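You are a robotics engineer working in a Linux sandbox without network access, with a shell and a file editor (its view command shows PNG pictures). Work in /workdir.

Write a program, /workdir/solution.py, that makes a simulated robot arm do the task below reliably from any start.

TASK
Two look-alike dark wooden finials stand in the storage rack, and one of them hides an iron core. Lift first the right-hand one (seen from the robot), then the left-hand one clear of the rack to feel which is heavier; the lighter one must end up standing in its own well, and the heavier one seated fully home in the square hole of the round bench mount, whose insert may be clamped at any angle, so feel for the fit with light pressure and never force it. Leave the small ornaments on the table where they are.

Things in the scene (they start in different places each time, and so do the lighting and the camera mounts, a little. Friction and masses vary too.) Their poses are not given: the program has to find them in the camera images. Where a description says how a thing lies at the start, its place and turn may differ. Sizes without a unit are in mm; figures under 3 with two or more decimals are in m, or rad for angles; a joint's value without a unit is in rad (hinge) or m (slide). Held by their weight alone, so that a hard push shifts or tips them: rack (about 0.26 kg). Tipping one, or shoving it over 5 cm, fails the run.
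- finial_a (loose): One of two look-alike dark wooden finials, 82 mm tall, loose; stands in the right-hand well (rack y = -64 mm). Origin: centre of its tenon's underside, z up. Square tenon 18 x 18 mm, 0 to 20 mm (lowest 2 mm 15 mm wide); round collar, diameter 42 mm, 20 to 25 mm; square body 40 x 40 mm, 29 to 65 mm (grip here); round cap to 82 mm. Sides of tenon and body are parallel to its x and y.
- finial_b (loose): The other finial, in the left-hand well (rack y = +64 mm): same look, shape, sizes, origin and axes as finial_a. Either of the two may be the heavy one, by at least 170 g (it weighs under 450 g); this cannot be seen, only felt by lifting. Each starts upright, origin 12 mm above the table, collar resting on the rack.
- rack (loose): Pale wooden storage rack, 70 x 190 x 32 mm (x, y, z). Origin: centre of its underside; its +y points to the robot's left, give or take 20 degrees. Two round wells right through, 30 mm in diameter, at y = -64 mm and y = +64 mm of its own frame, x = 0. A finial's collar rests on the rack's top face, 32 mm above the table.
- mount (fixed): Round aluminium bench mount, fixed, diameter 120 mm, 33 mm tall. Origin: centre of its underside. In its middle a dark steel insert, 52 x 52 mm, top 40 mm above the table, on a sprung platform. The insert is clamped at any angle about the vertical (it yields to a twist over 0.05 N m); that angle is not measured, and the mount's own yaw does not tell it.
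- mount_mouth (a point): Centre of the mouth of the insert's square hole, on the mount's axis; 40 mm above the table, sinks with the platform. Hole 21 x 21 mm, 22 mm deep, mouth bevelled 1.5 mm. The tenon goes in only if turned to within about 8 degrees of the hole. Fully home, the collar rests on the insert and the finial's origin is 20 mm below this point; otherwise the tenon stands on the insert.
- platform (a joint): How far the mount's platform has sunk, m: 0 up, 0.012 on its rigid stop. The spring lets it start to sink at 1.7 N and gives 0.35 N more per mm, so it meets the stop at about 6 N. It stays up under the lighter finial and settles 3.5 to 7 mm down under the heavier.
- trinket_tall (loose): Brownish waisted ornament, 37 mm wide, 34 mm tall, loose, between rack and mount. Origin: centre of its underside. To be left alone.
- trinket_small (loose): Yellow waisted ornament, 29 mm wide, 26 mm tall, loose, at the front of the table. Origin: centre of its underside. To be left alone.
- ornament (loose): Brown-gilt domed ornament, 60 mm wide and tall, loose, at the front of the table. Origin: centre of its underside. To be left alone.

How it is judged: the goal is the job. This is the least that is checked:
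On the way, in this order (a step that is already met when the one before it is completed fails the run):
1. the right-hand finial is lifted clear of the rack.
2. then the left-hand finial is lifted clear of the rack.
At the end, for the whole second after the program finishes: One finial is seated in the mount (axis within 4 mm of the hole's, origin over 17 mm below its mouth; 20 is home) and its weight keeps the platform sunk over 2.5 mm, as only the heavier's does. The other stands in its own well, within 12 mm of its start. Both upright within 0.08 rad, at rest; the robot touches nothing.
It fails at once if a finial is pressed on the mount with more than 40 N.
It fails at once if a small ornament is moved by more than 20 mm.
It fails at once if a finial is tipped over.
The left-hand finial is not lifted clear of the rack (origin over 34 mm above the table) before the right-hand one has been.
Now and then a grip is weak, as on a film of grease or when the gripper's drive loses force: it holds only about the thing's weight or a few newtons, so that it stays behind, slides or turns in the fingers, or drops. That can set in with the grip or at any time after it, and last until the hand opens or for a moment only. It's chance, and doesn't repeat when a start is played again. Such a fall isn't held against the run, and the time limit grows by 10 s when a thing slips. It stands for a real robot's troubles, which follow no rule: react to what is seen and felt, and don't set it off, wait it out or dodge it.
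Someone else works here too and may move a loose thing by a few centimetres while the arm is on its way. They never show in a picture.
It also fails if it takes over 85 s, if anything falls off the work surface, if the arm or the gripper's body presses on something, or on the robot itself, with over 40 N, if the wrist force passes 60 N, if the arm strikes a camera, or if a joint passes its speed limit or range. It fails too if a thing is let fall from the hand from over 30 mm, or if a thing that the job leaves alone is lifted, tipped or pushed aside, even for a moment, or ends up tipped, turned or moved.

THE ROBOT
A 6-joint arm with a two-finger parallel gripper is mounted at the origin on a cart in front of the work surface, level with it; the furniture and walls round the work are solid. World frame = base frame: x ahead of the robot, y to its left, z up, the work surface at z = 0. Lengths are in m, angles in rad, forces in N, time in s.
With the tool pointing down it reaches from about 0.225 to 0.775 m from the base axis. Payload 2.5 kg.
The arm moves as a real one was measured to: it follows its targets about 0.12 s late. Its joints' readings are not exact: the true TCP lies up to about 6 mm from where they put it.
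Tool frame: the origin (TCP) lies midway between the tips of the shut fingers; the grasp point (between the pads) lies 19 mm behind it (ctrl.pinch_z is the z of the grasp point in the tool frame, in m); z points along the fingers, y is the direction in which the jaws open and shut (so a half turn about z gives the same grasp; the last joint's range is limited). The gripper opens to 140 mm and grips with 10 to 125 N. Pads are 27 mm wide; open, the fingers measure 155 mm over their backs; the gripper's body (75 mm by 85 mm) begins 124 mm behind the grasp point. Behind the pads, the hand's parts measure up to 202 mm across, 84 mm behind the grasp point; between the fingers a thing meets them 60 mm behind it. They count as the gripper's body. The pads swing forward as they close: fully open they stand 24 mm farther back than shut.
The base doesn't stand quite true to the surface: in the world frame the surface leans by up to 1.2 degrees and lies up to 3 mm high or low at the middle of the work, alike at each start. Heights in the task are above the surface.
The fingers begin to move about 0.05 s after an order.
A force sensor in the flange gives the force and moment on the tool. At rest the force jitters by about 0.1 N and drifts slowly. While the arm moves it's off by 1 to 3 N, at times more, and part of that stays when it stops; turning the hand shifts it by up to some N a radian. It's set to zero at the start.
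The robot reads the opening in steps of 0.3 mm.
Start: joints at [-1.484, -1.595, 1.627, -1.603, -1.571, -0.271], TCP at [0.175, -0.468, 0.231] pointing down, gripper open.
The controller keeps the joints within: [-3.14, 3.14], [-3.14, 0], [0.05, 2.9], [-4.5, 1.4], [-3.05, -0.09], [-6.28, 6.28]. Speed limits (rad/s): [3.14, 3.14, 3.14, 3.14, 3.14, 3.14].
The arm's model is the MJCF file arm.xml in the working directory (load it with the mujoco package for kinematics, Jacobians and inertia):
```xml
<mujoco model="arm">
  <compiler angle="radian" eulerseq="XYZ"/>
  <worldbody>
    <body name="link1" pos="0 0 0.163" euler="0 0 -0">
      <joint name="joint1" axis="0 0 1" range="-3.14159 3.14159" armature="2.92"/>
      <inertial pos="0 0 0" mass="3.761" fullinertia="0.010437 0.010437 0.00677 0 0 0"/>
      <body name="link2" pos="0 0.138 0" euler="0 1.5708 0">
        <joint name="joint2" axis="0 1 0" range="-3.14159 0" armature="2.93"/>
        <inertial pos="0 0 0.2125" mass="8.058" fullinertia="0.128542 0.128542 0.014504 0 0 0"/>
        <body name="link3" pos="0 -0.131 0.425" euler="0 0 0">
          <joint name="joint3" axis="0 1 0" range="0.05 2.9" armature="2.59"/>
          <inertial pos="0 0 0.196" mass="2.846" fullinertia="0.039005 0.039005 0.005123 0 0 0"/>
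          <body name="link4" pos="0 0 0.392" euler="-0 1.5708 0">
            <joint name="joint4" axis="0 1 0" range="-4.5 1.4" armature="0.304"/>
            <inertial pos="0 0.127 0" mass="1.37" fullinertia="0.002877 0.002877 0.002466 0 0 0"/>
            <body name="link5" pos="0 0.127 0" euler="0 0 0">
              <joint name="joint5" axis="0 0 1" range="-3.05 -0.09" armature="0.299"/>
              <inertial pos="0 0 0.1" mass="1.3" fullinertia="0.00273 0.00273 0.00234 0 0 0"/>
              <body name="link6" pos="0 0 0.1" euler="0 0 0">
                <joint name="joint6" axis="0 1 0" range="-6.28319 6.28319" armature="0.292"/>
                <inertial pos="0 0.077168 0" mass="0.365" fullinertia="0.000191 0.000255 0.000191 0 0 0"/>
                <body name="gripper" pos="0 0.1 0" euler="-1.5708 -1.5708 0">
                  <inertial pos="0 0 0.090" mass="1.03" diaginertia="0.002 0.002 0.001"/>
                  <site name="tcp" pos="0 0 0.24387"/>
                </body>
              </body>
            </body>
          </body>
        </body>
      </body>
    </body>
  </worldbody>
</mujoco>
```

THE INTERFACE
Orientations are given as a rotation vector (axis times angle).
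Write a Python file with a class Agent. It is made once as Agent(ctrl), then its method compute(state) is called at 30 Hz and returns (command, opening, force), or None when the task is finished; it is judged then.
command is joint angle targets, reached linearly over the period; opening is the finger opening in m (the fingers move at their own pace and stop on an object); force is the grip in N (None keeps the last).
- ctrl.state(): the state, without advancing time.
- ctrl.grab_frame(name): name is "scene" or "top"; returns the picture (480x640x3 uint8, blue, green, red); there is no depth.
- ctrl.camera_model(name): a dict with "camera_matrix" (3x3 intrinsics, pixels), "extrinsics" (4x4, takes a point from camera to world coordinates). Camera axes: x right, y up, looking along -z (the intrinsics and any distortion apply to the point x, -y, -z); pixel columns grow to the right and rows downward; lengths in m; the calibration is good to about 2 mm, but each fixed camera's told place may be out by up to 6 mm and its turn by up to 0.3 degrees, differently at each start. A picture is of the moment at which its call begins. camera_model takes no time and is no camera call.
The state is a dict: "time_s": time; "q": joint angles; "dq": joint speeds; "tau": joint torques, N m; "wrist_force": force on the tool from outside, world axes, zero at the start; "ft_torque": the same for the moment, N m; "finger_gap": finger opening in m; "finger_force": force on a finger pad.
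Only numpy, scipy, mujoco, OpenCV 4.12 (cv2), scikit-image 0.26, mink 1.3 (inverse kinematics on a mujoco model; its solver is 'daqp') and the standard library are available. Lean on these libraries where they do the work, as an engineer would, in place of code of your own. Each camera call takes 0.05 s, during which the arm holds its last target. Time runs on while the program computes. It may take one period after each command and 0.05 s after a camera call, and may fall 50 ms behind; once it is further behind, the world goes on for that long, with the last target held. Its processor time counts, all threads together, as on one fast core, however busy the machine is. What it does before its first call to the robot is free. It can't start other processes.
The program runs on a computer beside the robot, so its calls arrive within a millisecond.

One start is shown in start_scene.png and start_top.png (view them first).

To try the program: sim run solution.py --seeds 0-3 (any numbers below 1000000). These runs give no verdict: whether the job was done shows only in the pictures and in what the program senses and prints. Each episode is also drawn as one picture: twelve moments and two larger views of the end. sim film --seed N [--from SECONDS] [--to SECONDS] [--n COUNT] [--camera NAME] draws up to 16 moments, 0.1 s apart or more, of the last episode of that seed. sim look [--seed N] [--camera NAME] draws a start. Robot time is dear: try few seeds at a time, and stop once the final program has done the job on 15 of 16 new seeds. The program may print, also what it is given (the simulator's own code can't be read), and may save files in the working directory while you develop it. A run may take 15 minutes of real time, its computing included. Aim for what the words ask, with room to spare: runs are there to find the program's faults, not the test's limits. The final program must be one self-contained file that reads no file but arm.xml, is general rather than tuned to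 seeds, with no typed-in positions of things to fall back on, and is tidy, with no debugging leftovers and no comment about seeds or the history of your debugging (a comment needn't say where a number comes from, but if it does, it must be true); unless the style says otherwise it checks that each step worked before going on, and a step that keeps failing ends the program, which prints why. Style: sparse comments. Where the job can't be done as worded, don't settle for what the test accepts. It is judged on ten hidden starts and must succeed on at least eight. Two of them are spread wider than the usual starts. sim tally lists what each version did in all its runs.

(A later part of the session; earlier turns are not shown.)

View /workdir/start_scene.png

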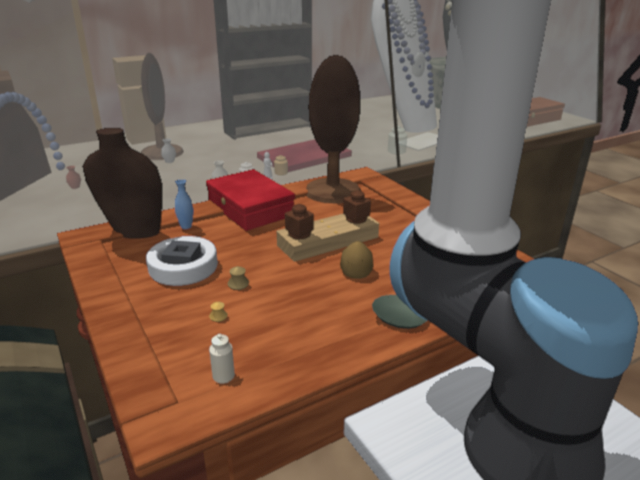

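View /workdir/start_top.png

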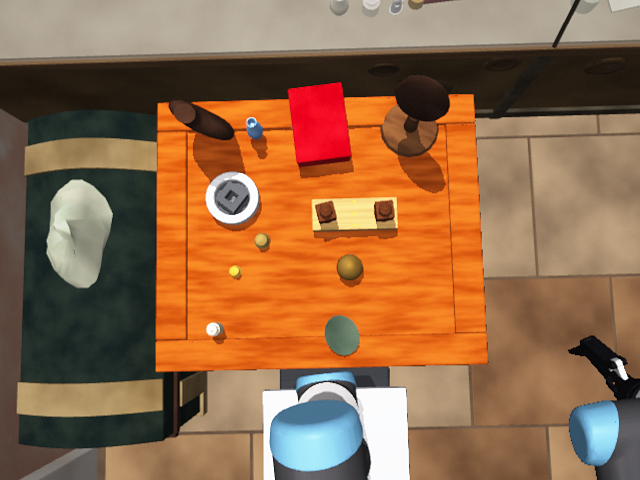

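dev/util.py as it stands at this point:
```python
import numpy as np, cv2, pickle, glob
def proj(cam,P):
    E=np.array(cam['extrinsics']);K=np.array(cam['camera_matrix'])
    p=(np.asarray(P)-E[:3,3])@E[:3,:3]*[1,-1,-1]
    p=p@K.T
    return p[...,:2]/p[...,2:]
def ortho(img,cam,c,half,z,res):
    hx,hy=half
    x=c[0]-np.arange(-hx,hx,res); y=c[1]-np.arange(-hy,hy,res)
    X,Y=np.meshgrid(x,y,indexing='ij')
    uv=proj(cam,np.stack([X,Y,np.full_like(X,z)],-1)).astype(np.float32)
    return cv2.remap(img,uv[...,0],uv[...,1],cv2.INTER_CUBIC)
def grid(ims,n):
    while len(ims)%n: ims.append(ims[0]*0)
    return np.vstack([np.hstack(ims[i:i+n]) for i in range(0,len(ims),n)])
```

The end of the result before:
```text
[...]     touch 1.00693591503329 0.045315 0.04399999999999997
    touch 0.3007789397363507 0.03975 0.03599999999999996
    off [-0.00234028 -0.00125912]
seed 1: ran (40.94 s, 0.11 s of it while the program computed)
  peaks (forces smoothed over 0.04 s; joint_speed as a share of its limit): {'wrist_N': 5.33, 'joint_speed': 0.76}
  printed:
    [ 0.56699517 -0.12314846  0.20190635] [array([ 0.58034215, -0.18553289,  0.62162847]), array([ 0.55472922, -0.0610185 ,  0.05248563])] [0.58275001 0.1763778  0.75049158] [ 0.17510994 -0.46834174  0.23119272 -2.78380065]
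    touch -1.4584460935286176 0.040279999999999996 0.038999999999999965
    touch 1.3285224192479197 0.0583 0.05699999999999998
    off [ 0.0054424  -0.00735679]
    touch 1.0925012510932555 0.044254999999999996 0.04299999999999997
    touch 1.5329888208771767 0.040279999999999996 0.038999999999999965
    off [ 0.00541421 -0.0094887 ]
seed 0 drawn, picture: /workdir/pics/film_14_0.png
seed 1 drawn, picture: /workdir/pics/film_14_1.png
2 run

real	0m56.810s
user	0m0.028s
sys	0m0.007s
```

```bash
cd /workdir/dev; python -c "import matplotlib" ; cat > plot.py <<'E'
import sys,pickle,numpy as np,cv2
from util import grid
def plot(L,t0,t1,out):
    L=[l for l in L if t0<=l['time_s']<=t1]
    t=np.array([l['time_s'] for l in L]);W=1900
    a=lambda k:np.array([l[k] for l in L])
    rows=[('F',a('wrist_force')),('T',a('ft_torque')),('z',np.c_[a('pose')[:,2],a('act')[:,2]].clip(0,.12)*1000),('xy',(a('act')[:,:2]-a('act')[-1,:2]).clip(-.015,.015)*1000),('gap',np.c_[a('finger_gap')*1000,a('op')*1000,a('finger_force')])]
    ims=[]
    X=lambda t_:50+(t_-t[0])/(t[-1]-t[0])*(W-60)
    for n,y in rows:
        H=440 if n=='F' else 200
        im=np.full((H,W,3),255,np.uint8);lo,hi=y.min(),y.max()+1e-9
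        Y=lambda v:H-10-(v-lo)/(hi-lo)*(H-20)
        st=10**np.floor(np.log10((hi-lo)/2)); st*=2 if (hi-lo)/st>12 else 1
        for v in np.arange(np.ceil(lo/st)*st,hi,st):
            cv2.line(im,(50,int(Y(v))),(W,int(Y(v))),(225,)*3);cv2.putText(im,f'{v:.3g}',(0,int(Y(v))+4),0,.4,(0,0,0))
        for s in np.arange(np.ceil(t[0]),t[-1]):
            cv2.line(im,(int(X(s)),0),(int(X(s)),H),(225,)*3);cv2.putText(im,f'{s:.0f}',(int(X(s)),H-2),0,.4,(0,0,0))
        for k in range(y.shape[1]): cv2.polylines(im,[np.c_[X(t),Y(y[:,k])].astype(np.int32)],False,[(0,0,255),(0,160,0),(255,0,0)][k],1,cv2.LINE_AA)
        if n=='F':
            for i in range(1,len(L)):
                if L[i]['tag']!=L[i-1]['tag']: cv2.putText(im,L[i]['tag'],(int(X(t[i])),15+12*(i%4)),0,.45,(0,0,0))
        cv2.putText(im,n,(60,25),0,.7,(0,0,0));ims.append(im)
    cv2.imwrite(out,np.vstack(ims))
if __name__=='__main__':
    L,P=pickle.load(open(sys.argv[1],'rb'))
    plot(L,float(sys.argv[2]),float(sys.argv[3]),'/workdir/pics/a.png')
    if P: cv2.imwrite('/workdir/pics/b.png',grid([np.hstack([p['top'][0][40:400,140:500],p['scene'][0][60:420,100:560]]) for p in P[:8]],2))
E
ls ../data; python plot.py ../data/exp_*.pkl 0 42
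```

View /workdir/pics/film_14_0.png

View /workdir/pics/a.png

View /workdir/pics/b.png

```text
cap00.pkl
cap01.pkl
cap02.pkl
cap03.pkl
cap04.pkl
cap05.pkl
cap06.pkl
cap07.pkl
cap08.pkl
cap09.pkl
cap10.pkl
cap11.pkl
exp_5669.pkl
Traceback (most recent call last):
  File "<string>", line 1, in <module>
    import matplotlib
ModuleNotFoundError: No module named 'matplotlib'
```

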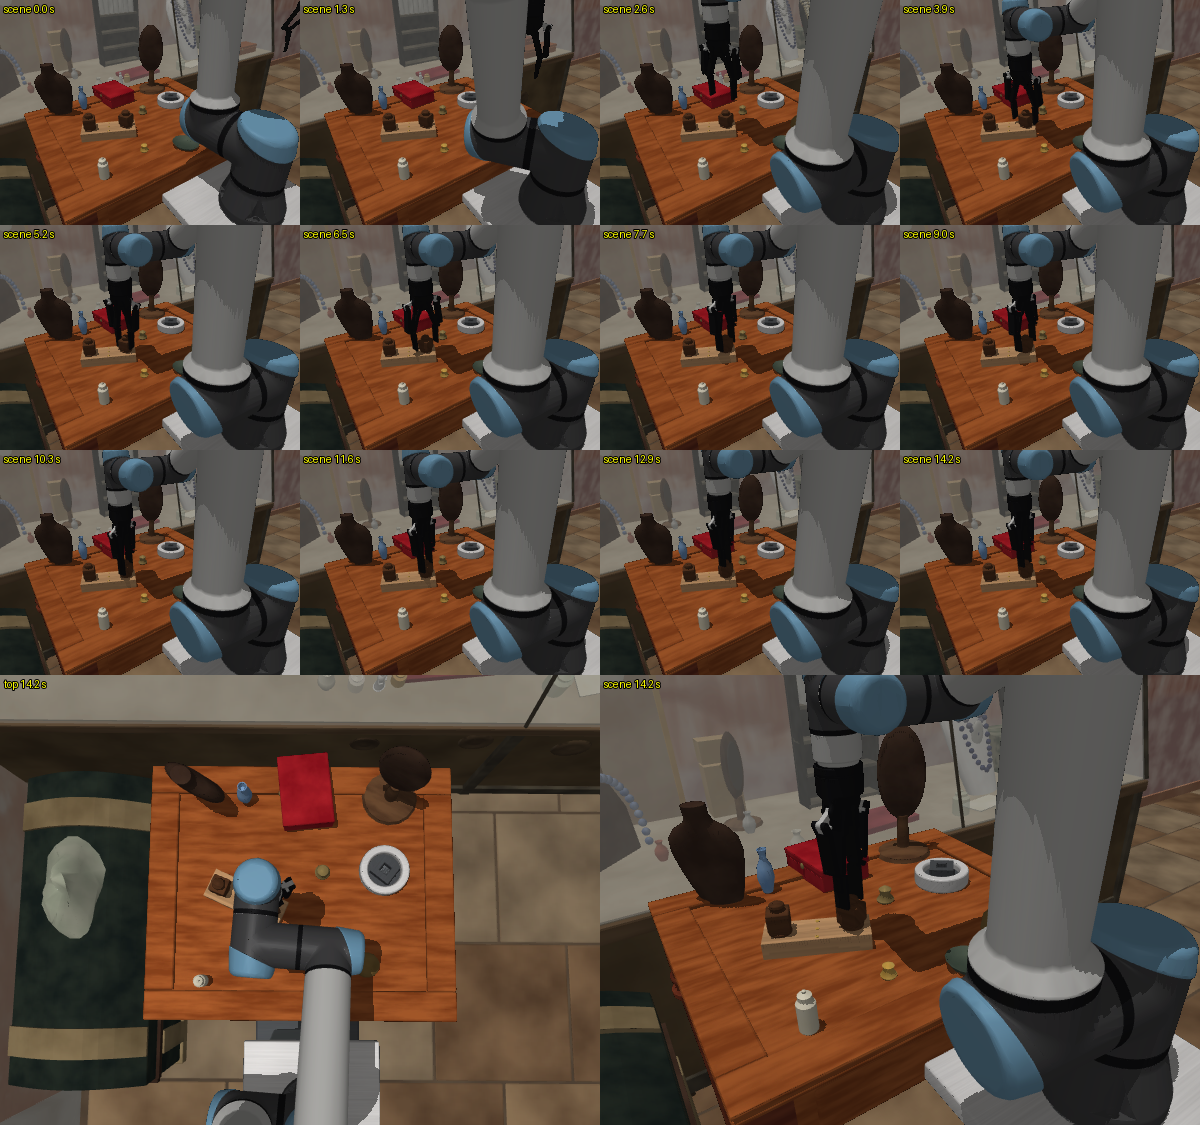

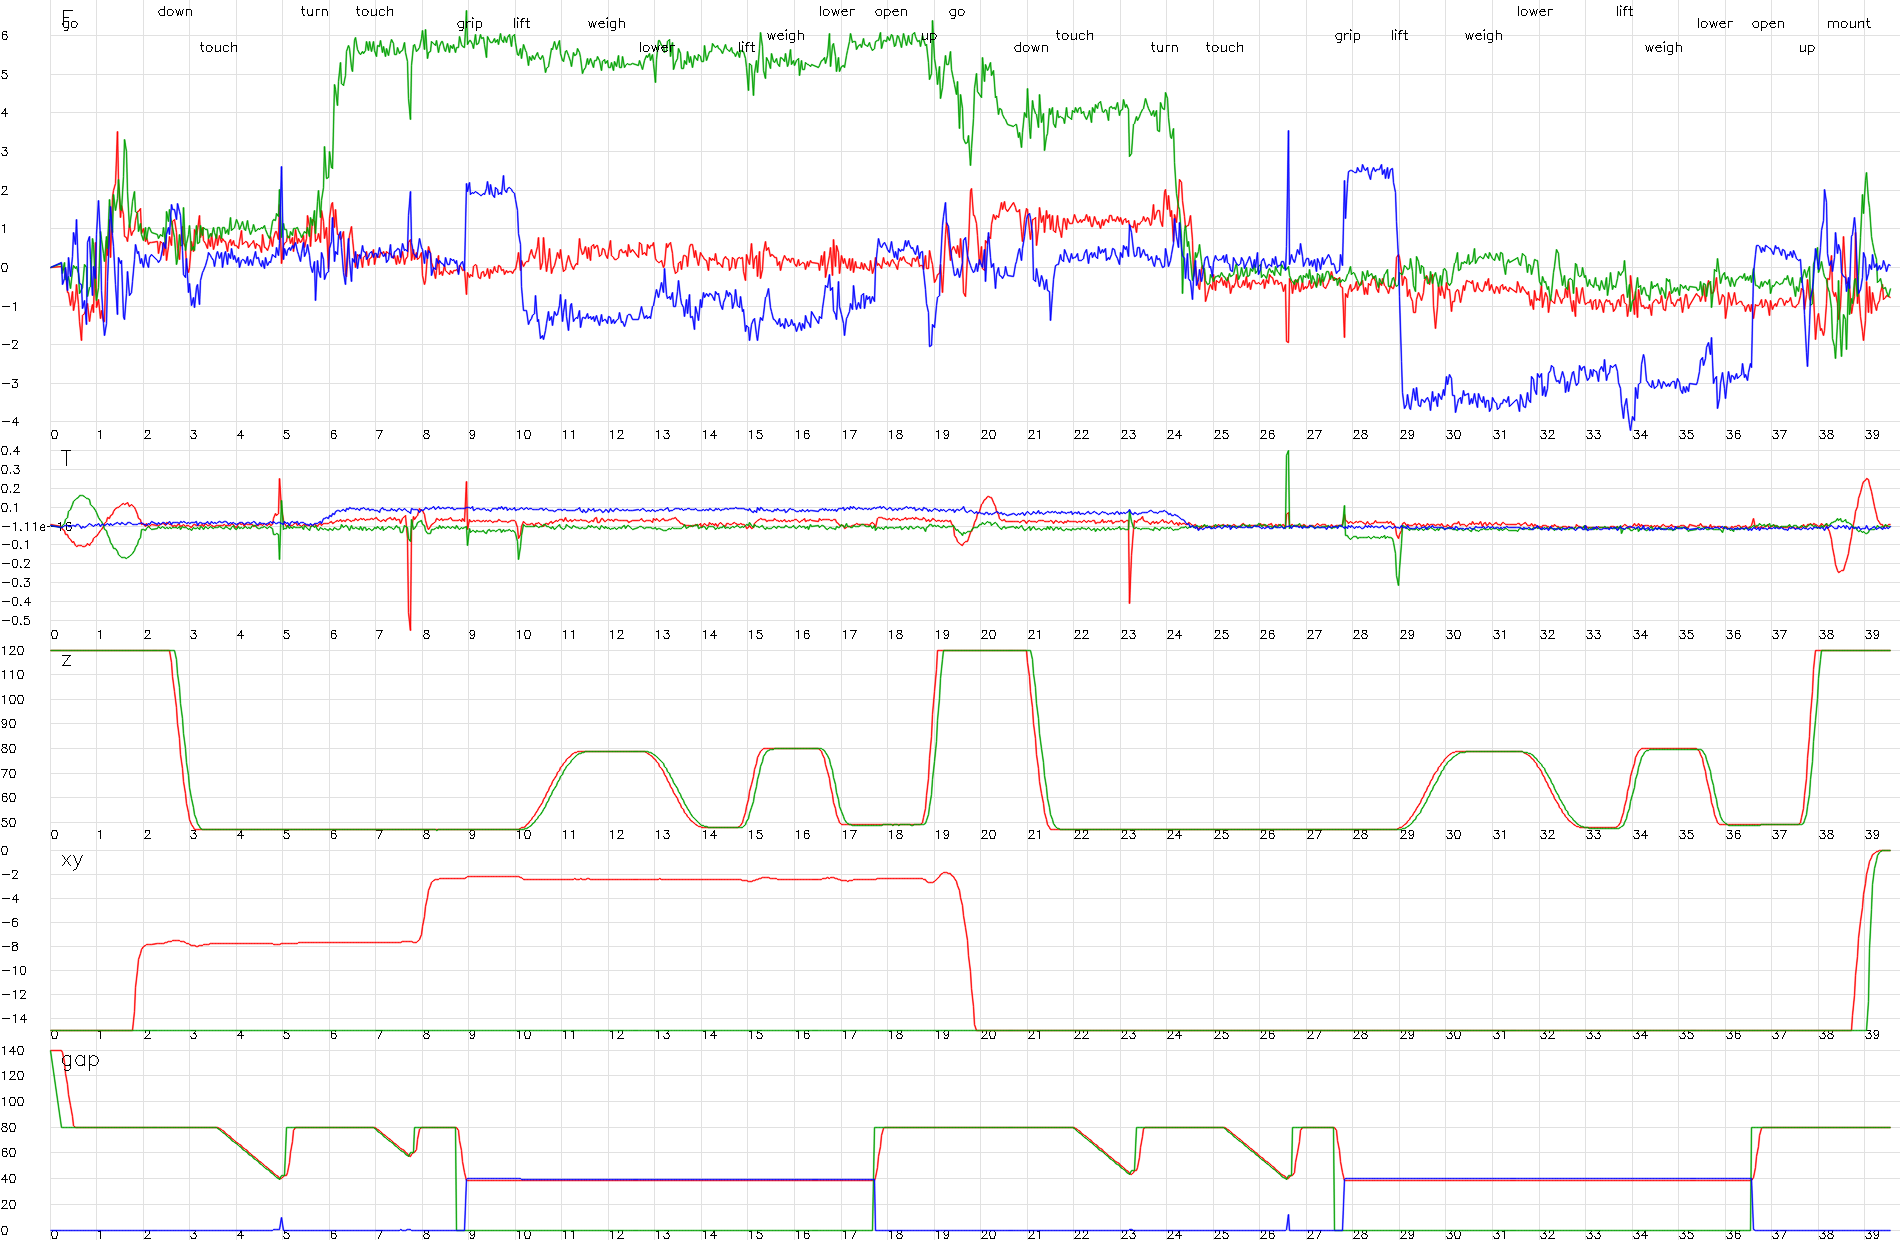

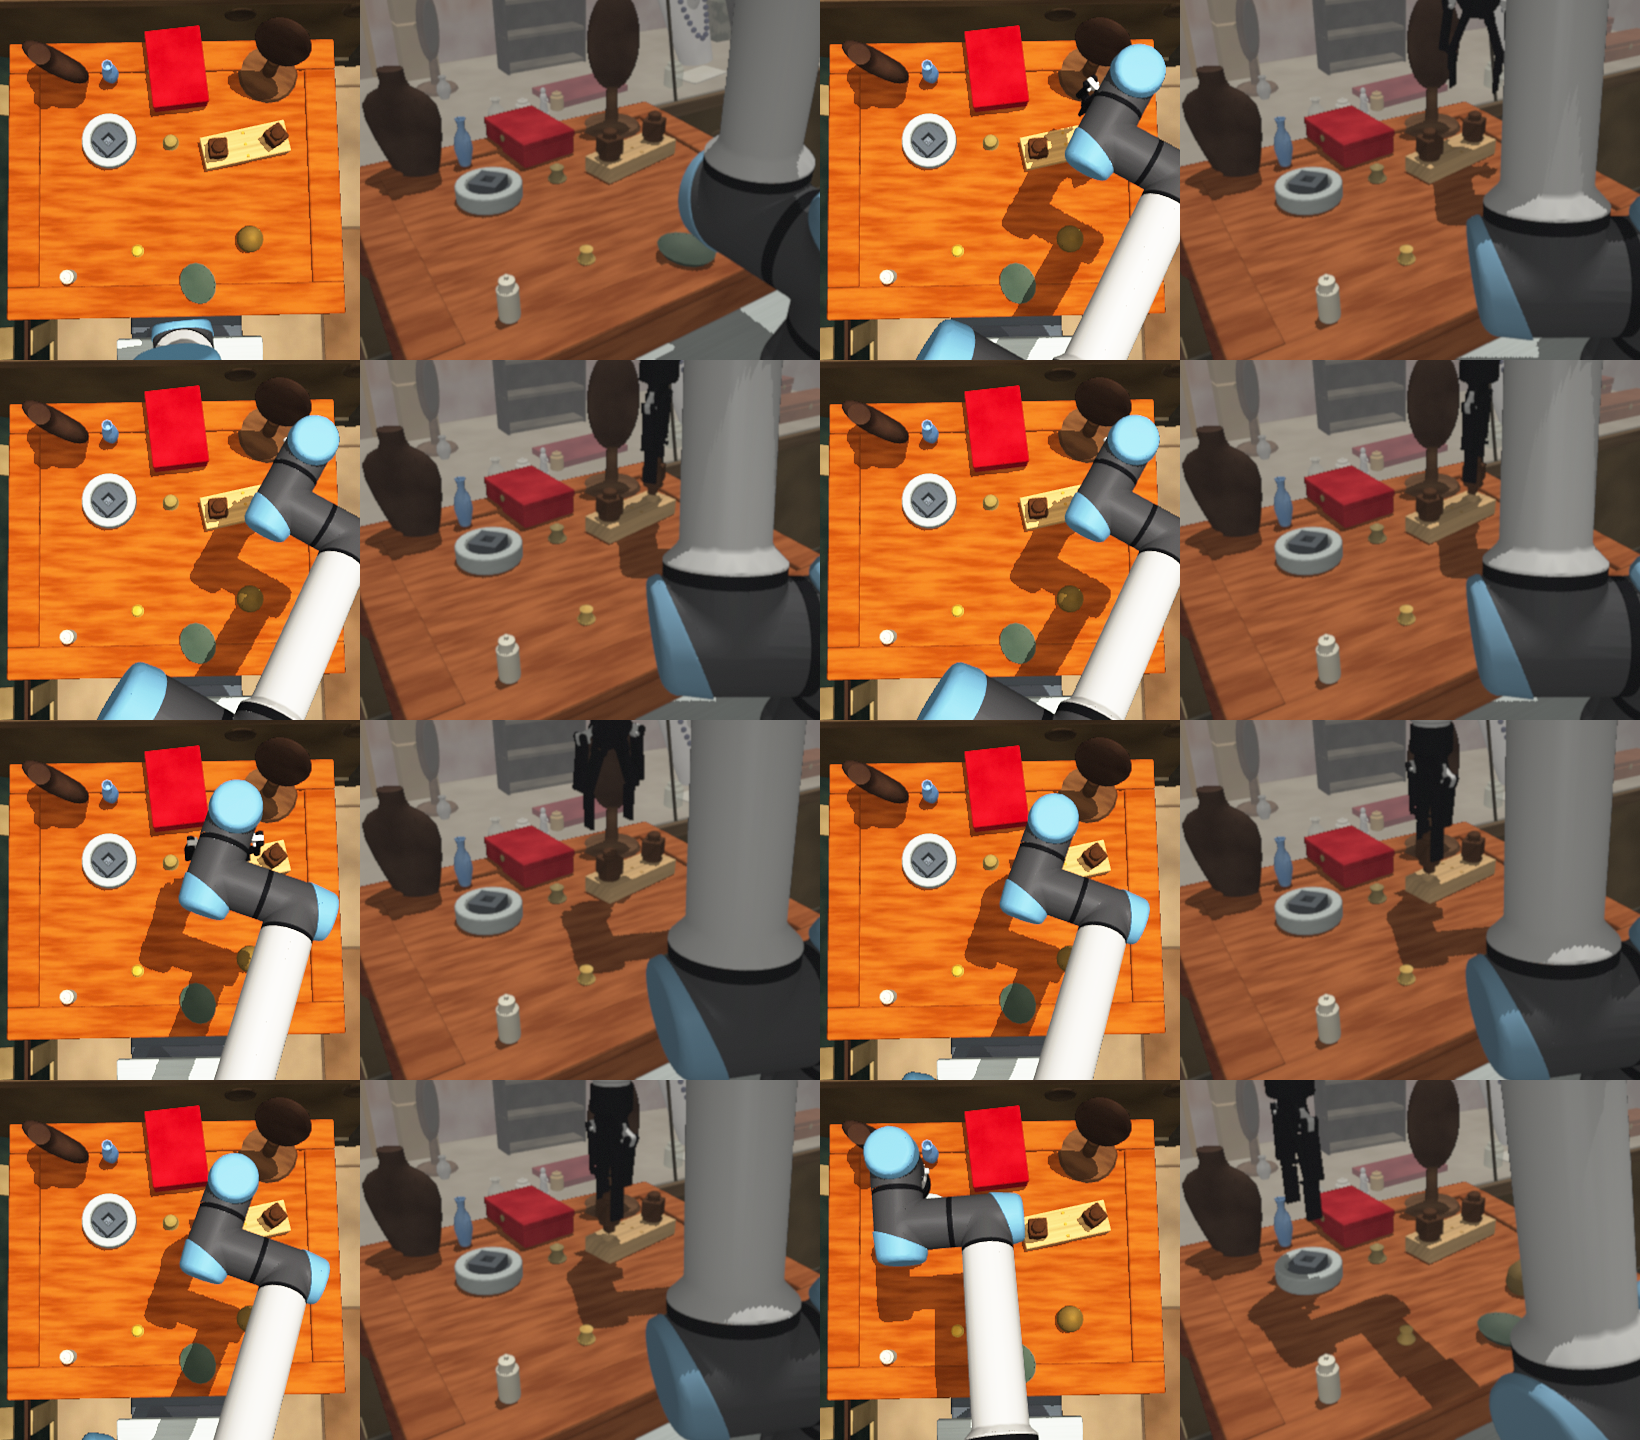

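```bash
cd /workdir; sim film --seed 0 --from 8.4 --to 14.2 --n 12 --camera scene
```

```text
picture: /workdir/pics/part_0_0.png
```

View /workdir/pics/part_0_0.png

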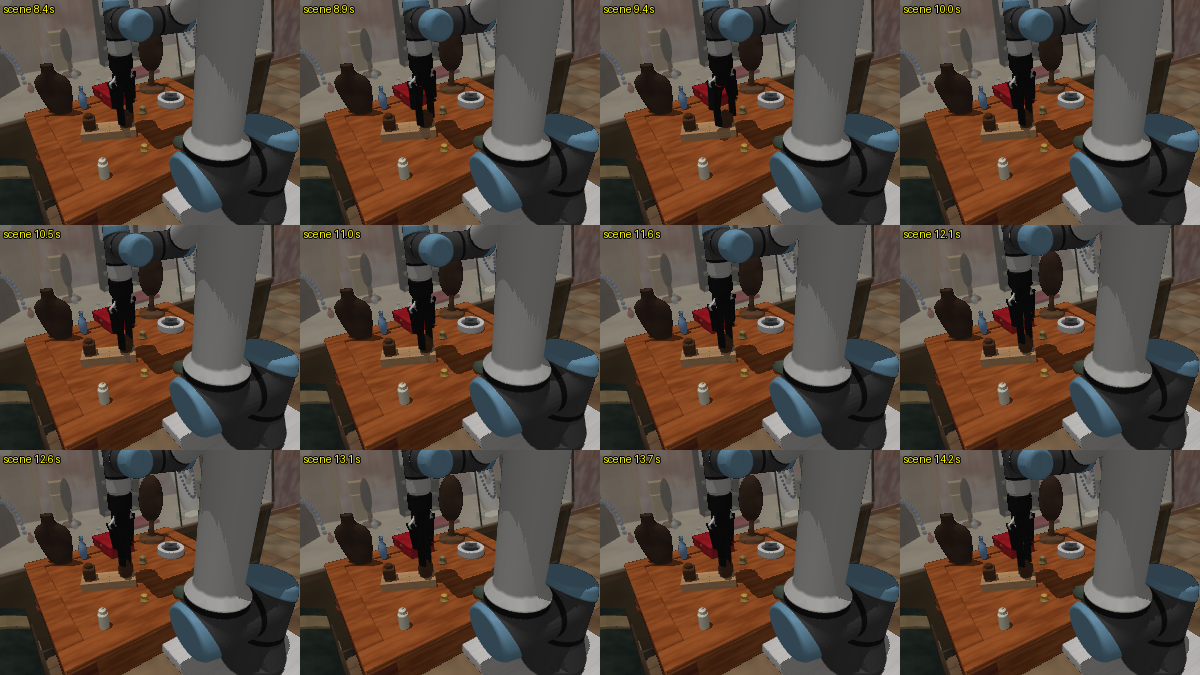

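```bash
cd /workdir/dev; cat > an.py <<'E'
import pickle,numpy as np
np.set_printoptions(precision=3,suppress=True,linewidth=200)
L,P=pickle.load(open('../data/exp_5669.pkl','rb'))
for t0,t1 in((4.6,5.1),(7.35,7.9),(8.7,9.1),(9.9,10.4),(17.55,17.9),(22.9,23.35),(26.3,26.7),(28.7,29.2)):
    print()
    for l in L:
        if t0<l['time_s']<t1: print(f"{l['time_s']:.2f}",l['wrist_force'],l['ft_torque'],f"gap {l['finger_gap']*1e3:.1f} op {l['op']*1e3:.1f} ff {l['finger_force']:.2f} z {l['pose'][2]*1e3:.2f} {l['act'][2]*1e3:.2f}")
S=[l for l in L if 14<l['time_s']<15.5 or 0]
u=np.array([l['pose'][2] for l in L]);y=np.array([l['act'][2] for l in L])
i=np.array([k for k in range(10,len(L)) if 12.7<L[k]['time_s']<15.6 or 16.8<L[k]['time_s']<19.6])
A=np.c_[[u[i-k]-y[i-1] for k in range(5)]].T
print(np.linalg.lstsq(A,y[i]-y[i-1],rcond=None))
for t0,t1 in((3.6,4.6),(11.8,12.7),(10.3,11.3),(13,14),(30.5,31.5)):
    S=[l for l in L if t0<l['time_s']<t1]; print(np.std([np.r_[l['wrist_force'],l['ft_torque']] for l in S],0))
E
python an.py
```

```text

4.61 [ 0.52   1.081 -0.042] [ 0.011 -0.005  0.011] gap 50.4 op 49.0 ff 0.00 z 47.00 47.00
4.64 [0.525 0.973 0.256] [ 0.007 -0.007  0.008] gap 49.3 op 48.0 ff 0.00 z 47.00 47.00
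4.67 [0.447 0.862 0.043] [ 0.005 -0.015  0.012] gap 48.2 op 47.0 ff 0.00 z 47.00 47.00
4.71 [0.582 0.756 0.158] [ 0.014 -0.002  0.02 ] gap 47.4 op 46.0 ff 0.00 z 47.00 47.00
4.74 [0.786 0.863 0.136] [ 0.005 -0.007  0.023] gap 46.4 op 45.0 ff 0.00 z 47.00 47.00
4.78 [0.539 1.185 0.339] [ 0.01  -0.014  0.011] gap 45.3 op 44.0 ff 0.00 z 47.00 47.00
4.81 [0.737 1.25  0.295] [ 0.042 -0.044  0.023] gap 44.3 op 43.0 ff 0.00 z 47.00 47.01
4.84 [0.916 1.225 0.247] [ 0.068 -0.043  0.013] gap 43.5 op 42.0 ff 0.00 z 47.00 47.01
4.88 [0.934 1.381 0.503] [ 0.057 -0.038  0.012] gap 42.4 op 41.0 ff 0.00 z 47.00 47.01
4.91 [0.732 1.307 0.311] [ 0.069 -0.044  0.017] gap 41.3 op 40.0 ff 0.00 z 47.00 47.01
4.94 [1.637 2.004 0.611] [ 0.25  -0.176  0.021] gap 40.3 op 39.0 ff 0.65 z 47.00 47.01
4.97 [0.101 0.782 2.607] [0.09  0.136 0.011] gap 39.8 op 42.3 ff 9.68 z 47.00 47.07
5.01 [0.561 1.126 0.203] [ 0.031 -0.016  0.009] gap 41.3 op 42.3 ff 0.00 z 47.00 47.09
5.04 [0.605 0.973 0.475] [ 0.012 -0.01   0.024] gap 42.1 op 42.3 ff 0.00 z 47.00 47.05
5.08 [0.659 0.984 0.304] [-0.001 -0.011  0.015] gap 42.4 op 80.0 ff 0.00 z 47.00 47.02

7.38 [0.221 5.781 0.248] [ 0.034 -0.016  0.082] gap 68.4 op 67.0 ff 0.00 z 47.00 47.00
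7.41 [0.302 5.495 0.416] [ 0.044 -0.012  0.089] gap 67.3 op 66.0 ff 0.00 z 47.00 47.00
7.44 [0.077 5.505 0.443] [0.027 0.005 0.079] gap 66.2 op 65.0 ff 0.00 z 47.00 47.00
7.47 [0.294 5.69  0.492] [ 0.034 -0.006  0.087] gap 65.5 op 64.0 ff 0.00 z 47.00 47.00
7.51 [0.105 5.525 0.451] [ 0.035 -0.009  0.093] gap 64.4 op 63.0 ff 0.00 z 47.00 47.00
7.54 [0.189 5.574 0.25 ] [ 0.012 -0.032  0.086] gap 63.3 op 62.0 ff 0.10 z 47.00 47.00
7.58 [0.423 5.601 0.616] [ 0.041 -0.033  0.084] gap 62.3 op 61.0 ff 0.00 z 47.00 47.03
7.61 [0.079 5.819 0.439] [0.05  0.003 0.094] gap 61.5 op 60.0 ff 0.00 z 47.00 47.04
7.64 [0.2   5.551 0.471] [ 0.053 -0.002  0.088] gap 60.4 op 59.0 ff 0.00 z 47.00 47.05
7.67 [0.287 5.321 0.398] [-0.068 -0.008  0.075] gap 59.4 op 58.0 ff 0.19 z 47.00 47.05
7.71 [0.652 4.372 1.336] [-0.457 -0.064  0.075] gap 58.3 op 57.0 ff 0.62 z 47.00 47.08
7.74 [0.72  3.815 1.958] [-0.549 -0.08   0.067] gap 57.5 op 60.3 ff 0.71 z 47.00 47.15
7.78 [0.181 5.224 0.636] [-0.017  0.036  0.092] gap 59.1 op 60.3 ff 0.00 z 47.00 47.16
7.81 [0.474 5.736 0.348] [ 0.048 -0.02   0.086] gap 60.2 op 60.3 ff 0.00 z 47.00 47.07
7.84 [0.211 5.755 0.336] [ 0.032 -0.011  0.086] gap 60.2 op 80.0 ff 0.00 z 47.00 47.02
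7.88 [0.388 5.594 0.253] [0.048 0.001 0.086] gap 62.5 op 80.0 ff 0.00 z 47.00 47.00

8.71 [-0.082  5.569  0.094] [ 0.028 -0.011  0.088] gap 80.0 op 80.0 ff 0.00 z 47.00 47.00
8.74 [-0.06   5.695  0.183] [0.03  0.005 0.091] gap 80.0 op 0.0 ff 0.00 z 47.00 47.00
8.78 [-0.14   5.676 -0.193] [ 0.028 -0.014  0.093] gap 77.6 op 0.0 ff 0.00 z 47.00 47.00
8.81 [0.045 5.963 0.018] [ 0.036 -0.016  0.091] gap 70.0 op 0.0 ff 0.00 z 47.00 47.00
8.84 [-0.011  5.767  0.119] [ 0.022 -0.007  0.09 ] gap 61.7 op 0.0 ff 0.00 z 47.00 47.00
8.88 [-0.089  5.71   0.149] [ 0.038 -0.014  0.091] gap 53.5 op 0.0 ff 0.00 z 47.00 47.00
8.91 [-0.063  5.692 -0.076] [ 0.024 -0.005  0.091] gap 45.0 op 0.0 ff 0.00 z 47.00 47.00
8.94 [-0.709  6.659  2.164] [ 0.235 -0.003  0.099] gap 38.7 op 0.0 ff 39.41 z 47.00 47.08
8.97 [-0.143  5.764  1.965] [-0.02  -0.101  0.1  ] gap 38.7 op 0.0 ff 39.84 z 47.00 47.23
9.01 [-0.27   5.859  2.192] [ 0.036 -0.015  0.098] gap 38.7 op 0.0 ff 39.74 z 47.00 47.21
9.04 [-0.176  5.857  1.896] [ 0.022 -0.034  0.091] gap 38.7 op 0.0 ff 39.74 z 47.00 47.22
9.07 [-0.24   5.755  1.948] [ 0.024 -0.021  0.102] gap 38.7 op 0.0 ff 39.74 z 47.00 47.22

9.91 [-0.097  5.713  2.007] [ 0.031 -0.027  0.09 ] gap 38.7 op 0.0 ff 39.74 z 47.00 47.22
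9.94 [-0.171  5.972  1.959] [ 0.028 -0.026  0.086] gap 38.7 op 0.0 ff 39.74 z 47.00 47.22
9.97 [-0.06   6.014  1.91 ] [ 0.028 -0.026  0.096] gap 38.7 op 0.0 ff 39.75 z 47.02 47.22
10.01 [-0.048  5.82   1.766] [ 0.022 -0.04   0.082] gap 38.7 op 0.0 ff 39.75 z 47.07 47.22
10.04 [0.203 5.504 1.473] [-0.007 -0.082  0.088] gap 38.7 op 0.0 ff 39.76 z 47.16 47.22
10.07 [0.395 5.494 0.865] [-0.068 -0.176  0.089] gap 38.7 op 0.0 ff 39.71 z 47.31 47.24
10.11 [-0.078  5.668  0.586] [-0.043 -0.11   0.095] gap 38.7 op 0.0 ff 39.67 z 47.51 47.25
10.14 [ 0.186  5.411 -0.489] [-0.003 -0.049  0.099] gap 38.7 op 0.0 ff 39.55 z 47.79 47.29
10.18 [ 0.034  5.762 -1.105] [0.025 0.006 0.087] gap 38.7 op 0.0 ff 39.47 z 48.14 47.33
10.21 [ 0.125  5.611 -1.105] [ 0.016 -0.004  0.094] gap 38.7 op 0.0 ff 39.47 z 48.56 47.46
10.24 [ 0.154  5.556 -1.124] [ 0.008 -0.001  0.097] gap 38.7 op 0.0 ff 39.47 z 49.06 47.70
10.28 [ 0.157  5.223 -1.478] [ 0.01  -0.004  0.085] gap 38.7 op 0.0 ff 39.47 z 49.65 48.01
10.31 [ 0.309  5.467 -1.389] [ 0.005 -0.002  0.093] gap 38.7 op 0.0 ff 39.47 z 50.31 48.41
10.34 [ 0.455  5.361 -1.313] [ 0.015 -0.003  0.092] gap 38.7 op 0.0 ff 39.47 z 51.05 48.90
10.38 [ 0.328  5.487 -1.256] [ 0.012 -0.003  0.088] gap 38.7 op 0.0 ff 39.47 z 51.87 49.46

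17.57 [-0.044  5.701 -0.824] [ 0.007 -0.001  0.089] gap 38.7 op 0.0 ff 39.47 z 49.00 48.89
17.61 [-0.082  5.818 -0.764] [ 0.001 -0.001  0.091] gap 38.7 op 0.0 ff 39.47 z 49.00 48.89
17.64 [ 0.178  5.722 -0.922] [0.014 0.004 0.086] gap 38.7 op 0.0 ff 39.47 z 49.00 48.89
17.68 [-0.164  5.609 -0.751] [ 0.02  -0.011  0.091] gap 38.7 op 0.0 ff 39.47 z 49.00 48.89
17.71 [ 0.032  5.655 -0.895] [0.008 0.001 0.095] gap 38.7 op 80.0 ff 39.47 z 49.00 48.89
17.74 [0.253 5.844 0.004] [-0.007 -0.025  0.095] gap 41.1 op 80.0 ff 0.00 z 49.00 48.89
17.77 [0.05  5.869 0.509] [ 0.038 -0.008  0.095] gap 48.8 op 80.0 ff 0.00 z 49.00 48.93
17.81 [0.099 5.864 0.736] [ 0.046 -0.01   0.095] gap 57.0 op 80.0 ff 0.00 z 49.00 48.97
17.84 [0.024 6.077 0.529] [ 0.044 -0.011  0.101] gap 65.2 op 80.0 ff 0.00 z 49.00 48.98
17.88 [-0.017  5.67   0.514] [ 0.045 -0.009  0.095] gap 73.7 op 80.0 ff 0.00 z 49.00 48.99

22.91 [1.193 4.091 0.344] [ 0.025 -0.015  0.07 ] gap 53.3 op 52.0 ff 0.00 z 47.00 47.00
22.94 [1.303 4.254 0.222] [ 0.024 -0.013  0.077] gap 52.5 op 51.0 ff 0.00 z 47.00 47.00
22.98 [1.179 3.916 0.08 ] [ 0.026 -0.002  0.061] gap 51.4 op 50.0 ff 0.00 z 47.00 47.00
23.01 [1.282 4.051 0.388] [ 0.03  -0.021  0.071] gap 50.4 op 49.0 ff 0.00 z 47.00 47.00
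23.04 [1.108 4.088 0.248] [ 0.029 -0.015  0.065] gap 49.3 op 48.0 ff 0.00 z 47.00 47.00
23.07 [1.204 4.343 0.565] [ 0.018 -0.016  0.073] gap 48.2 op 47.0 ff 0.00 z 47.00 47.00
23.11 [1.265 4.136 0.464] [ 0.025 -0.016  0.065] gap 47.4 op 46.0 ff 0.00 z 47.00 47.00
23.14 [1.168 4.206 0.55 ] [ 0.03  -0.019  0.071] gap 46.4 op 45.0 ff 0.00 z 47.00 47.00
23.18 [1.201 4.082 0.29 ] [ 0.028 -0.016  0.076] gap 45.3 op 44.0 ff 0.00 z 47.00 47.00
23.21 [1.085 2.864 1.1  ] [-0.408  0.082  0.087] gap 44.3 op 43.0 ff 0.60 z 47.00 47.00
23.24 [1.058 2.944 0.914] [-0.155  0.022  0.066] gap 43.5 op 46.3 ff 0.12 z 47.00 47.04
23.27 [1.028 3.696 0.439] [-0.019 -0.009  0.06 ] gap 45.0 op 46.3 ff 0.00 z 47.00 47.05
23.31 [1.205 3.724 0.293] [ 0.03  -0.016  0.07 ] gap 46.1 op 46.3 ff 0.00 z 47.00 47.02
23.34 [0.896 3.898 0.301] [ 0.02  -0.007  0.068] gap 46.1 op 80.0 ff 0.00 z 47.00 47.01

26.31 [-0.453 -0.213  0.064] [-0.003  0.004 -0.005] gap 48.2 op 47.0 ff 0.00 z 47.00 47.00
26.34 [-0.331  0.02   0.27 ] [ 0.01  -0.009 -0.001] gap 47.4 op 46.0 ff 0.00 z 47.00 47.00
26.38 [-0.336 -0.115 -0.013] [ 0.004 -0.008 -0.01 ] gap 46.4 op 45.0 ff 0.00 z 47.00 47.00
26.41 [-0.438 -0.146  0.052] [ 0.008  0.005 -0.009] gap 45.3 op 44.0 ff 0.00 z 47.00 47.00
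26.44 [-0.397 -0.212  0.049] [ 0.001  0.007 -0.007] gap 44.3 op 43.0 ff 0.00 z 47.00 47.00
26.48 [-0.393  0.085  0.154] [ 0.004  0.    -0.004] gap 43.5 op 42.0 ff 0.00 z 47.00 47.00
26.51 [-0.627 -0.026  0.15 ] [ 0.006 -0.006 -0.011] gap 42.4 op 41.0 ff 0.00 z 47.00 47.00
26.54 [-0.434 -0.001 -0.084] [-0.006 -0.012 -0.008] gap 41.3 op 40.0 ff 0.00 z 47.00 47.00
26.57 [-1.916 -0.054  0.528] [ 0.062  0.37  -0.003] gap 40.3 op 39.0 ff 0.44 z 47.00 47.00
26.61 [-1.956  0.023  3.554] [ 0.071  0.401 -0.003] gap 39.8 op 42.3 ff 12.08 z 47.00 47.06
26.64 [-0.294 -0.207  0.067] [-0.003 -0.015  0.002] gap 41.3 op 42.3 ff 0.00 z 47.00 47.09
26.68 [-0.428 -0.33   0.328] [ 0.006  0.    -0.012] gap 42.1 op 42.3 ff 0.00 z 47.00 47.04

28.71 [-0.499 -0.164  2.309] [ 0.017 -0.066 -0.011] gap 38.7 op 0.0 ff 40.16 z 47.00 47.25
28.74 [-0.588 -0.069  2.573] [ 0.022 -0.055 -0.01 ] gap 38.7 op 0.0 ff 40.16 z 47.00 47.25
28.77 [-0.67  -0.504  2.309] [ 0.015 -0.06  -0.   ] gap 38.7 op 0.0 ff 40.16 z 47.00 47.25
28.81 [-0.473 -0.502  2.524] [ 0.024 -0.06  -0.003] gap 38.7 op 0.0 ff 40.16 z 47.00 47.25
28.84 [-0.547 -0.301  2.565] [ 0.01  -0.065 -0.011] gap 38.7 op 0.0 ff 40.16 z 47.02 47.25
28.88 [-0.559 -0.268  2.2  ] [ 0.012 -0.085 -0.006] gap 38.7 op 0.0 ff 40.16 z 47.07 47.25
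28.91 [-0.322 -0.456  1.94 ] [-0.01  -0.144 -0.003] gap 38.7 op 0.0 ff 40.18 z 47.16 47.26
28.94 [ 0.266 -0.487  1.179] [-0.046 -0.261 -0.005] gap 38.7 op 0.0 ff 40.12 z 47.31 47.27
28.98 [ 0.331 -0.432  0.238] [-0.067 -0.314 -0.007] gap 38.7 op 0.0 ff 40.02 z 47.51 47.28
29.01 [ 0.245 -0.136 -0.759] [-0.045 -0.229 -0.015] gap 38.7 op 0.0 ff 39.90 z 47.79 47.31
29.04 [-0.104 -0.198 -2.425] [-0.023 -0.093  0.001] gap 38.7 op 0.0 ff 39.76 z 48.14 47.34
29.07 [-0.463 -0.196 -3.24 ] [ 0.013  0.003 -0.007] gap 38.7 op 0.0 ff 39.68 z 48.56 47.41
29.11 [-0.248  0.036 -3.652] [ 0.019 -0.002 -0.009] gap 38.7 op 0.0 ff 39.68 z 49.06 47.57
29.14 [-0.324 -0.013 -3.536] [ 0.    -0.009 -0.011] gap 38.7 op 0.0 ff 39.69 z 49.65 47.86
29.18 [-0.756 -0.054 -3.28 ] [ 0.008 -0.016  0.001] gap 38.7 op 0.0 ff 39.69 z 50.31 48.25
(array([-0.096,  0.687, -1.114,  1.419, -0.517]), array([0.]), np.int32(5), array([0.165, 0.019, 0.003, 0.   , 0.   ]))
[0.117 0.116 0.131 0.005 0.006 0.004]
[0.131 0.099 0.099 0.005 0.007 0.006]
[0.244 0.187 0.289 0.012 0.007 0.004]
[0.229 0.26  0.329 0.015 0.009 0.005]
[0.103 0.133 0.119 0.006 0.005 0.004]
```

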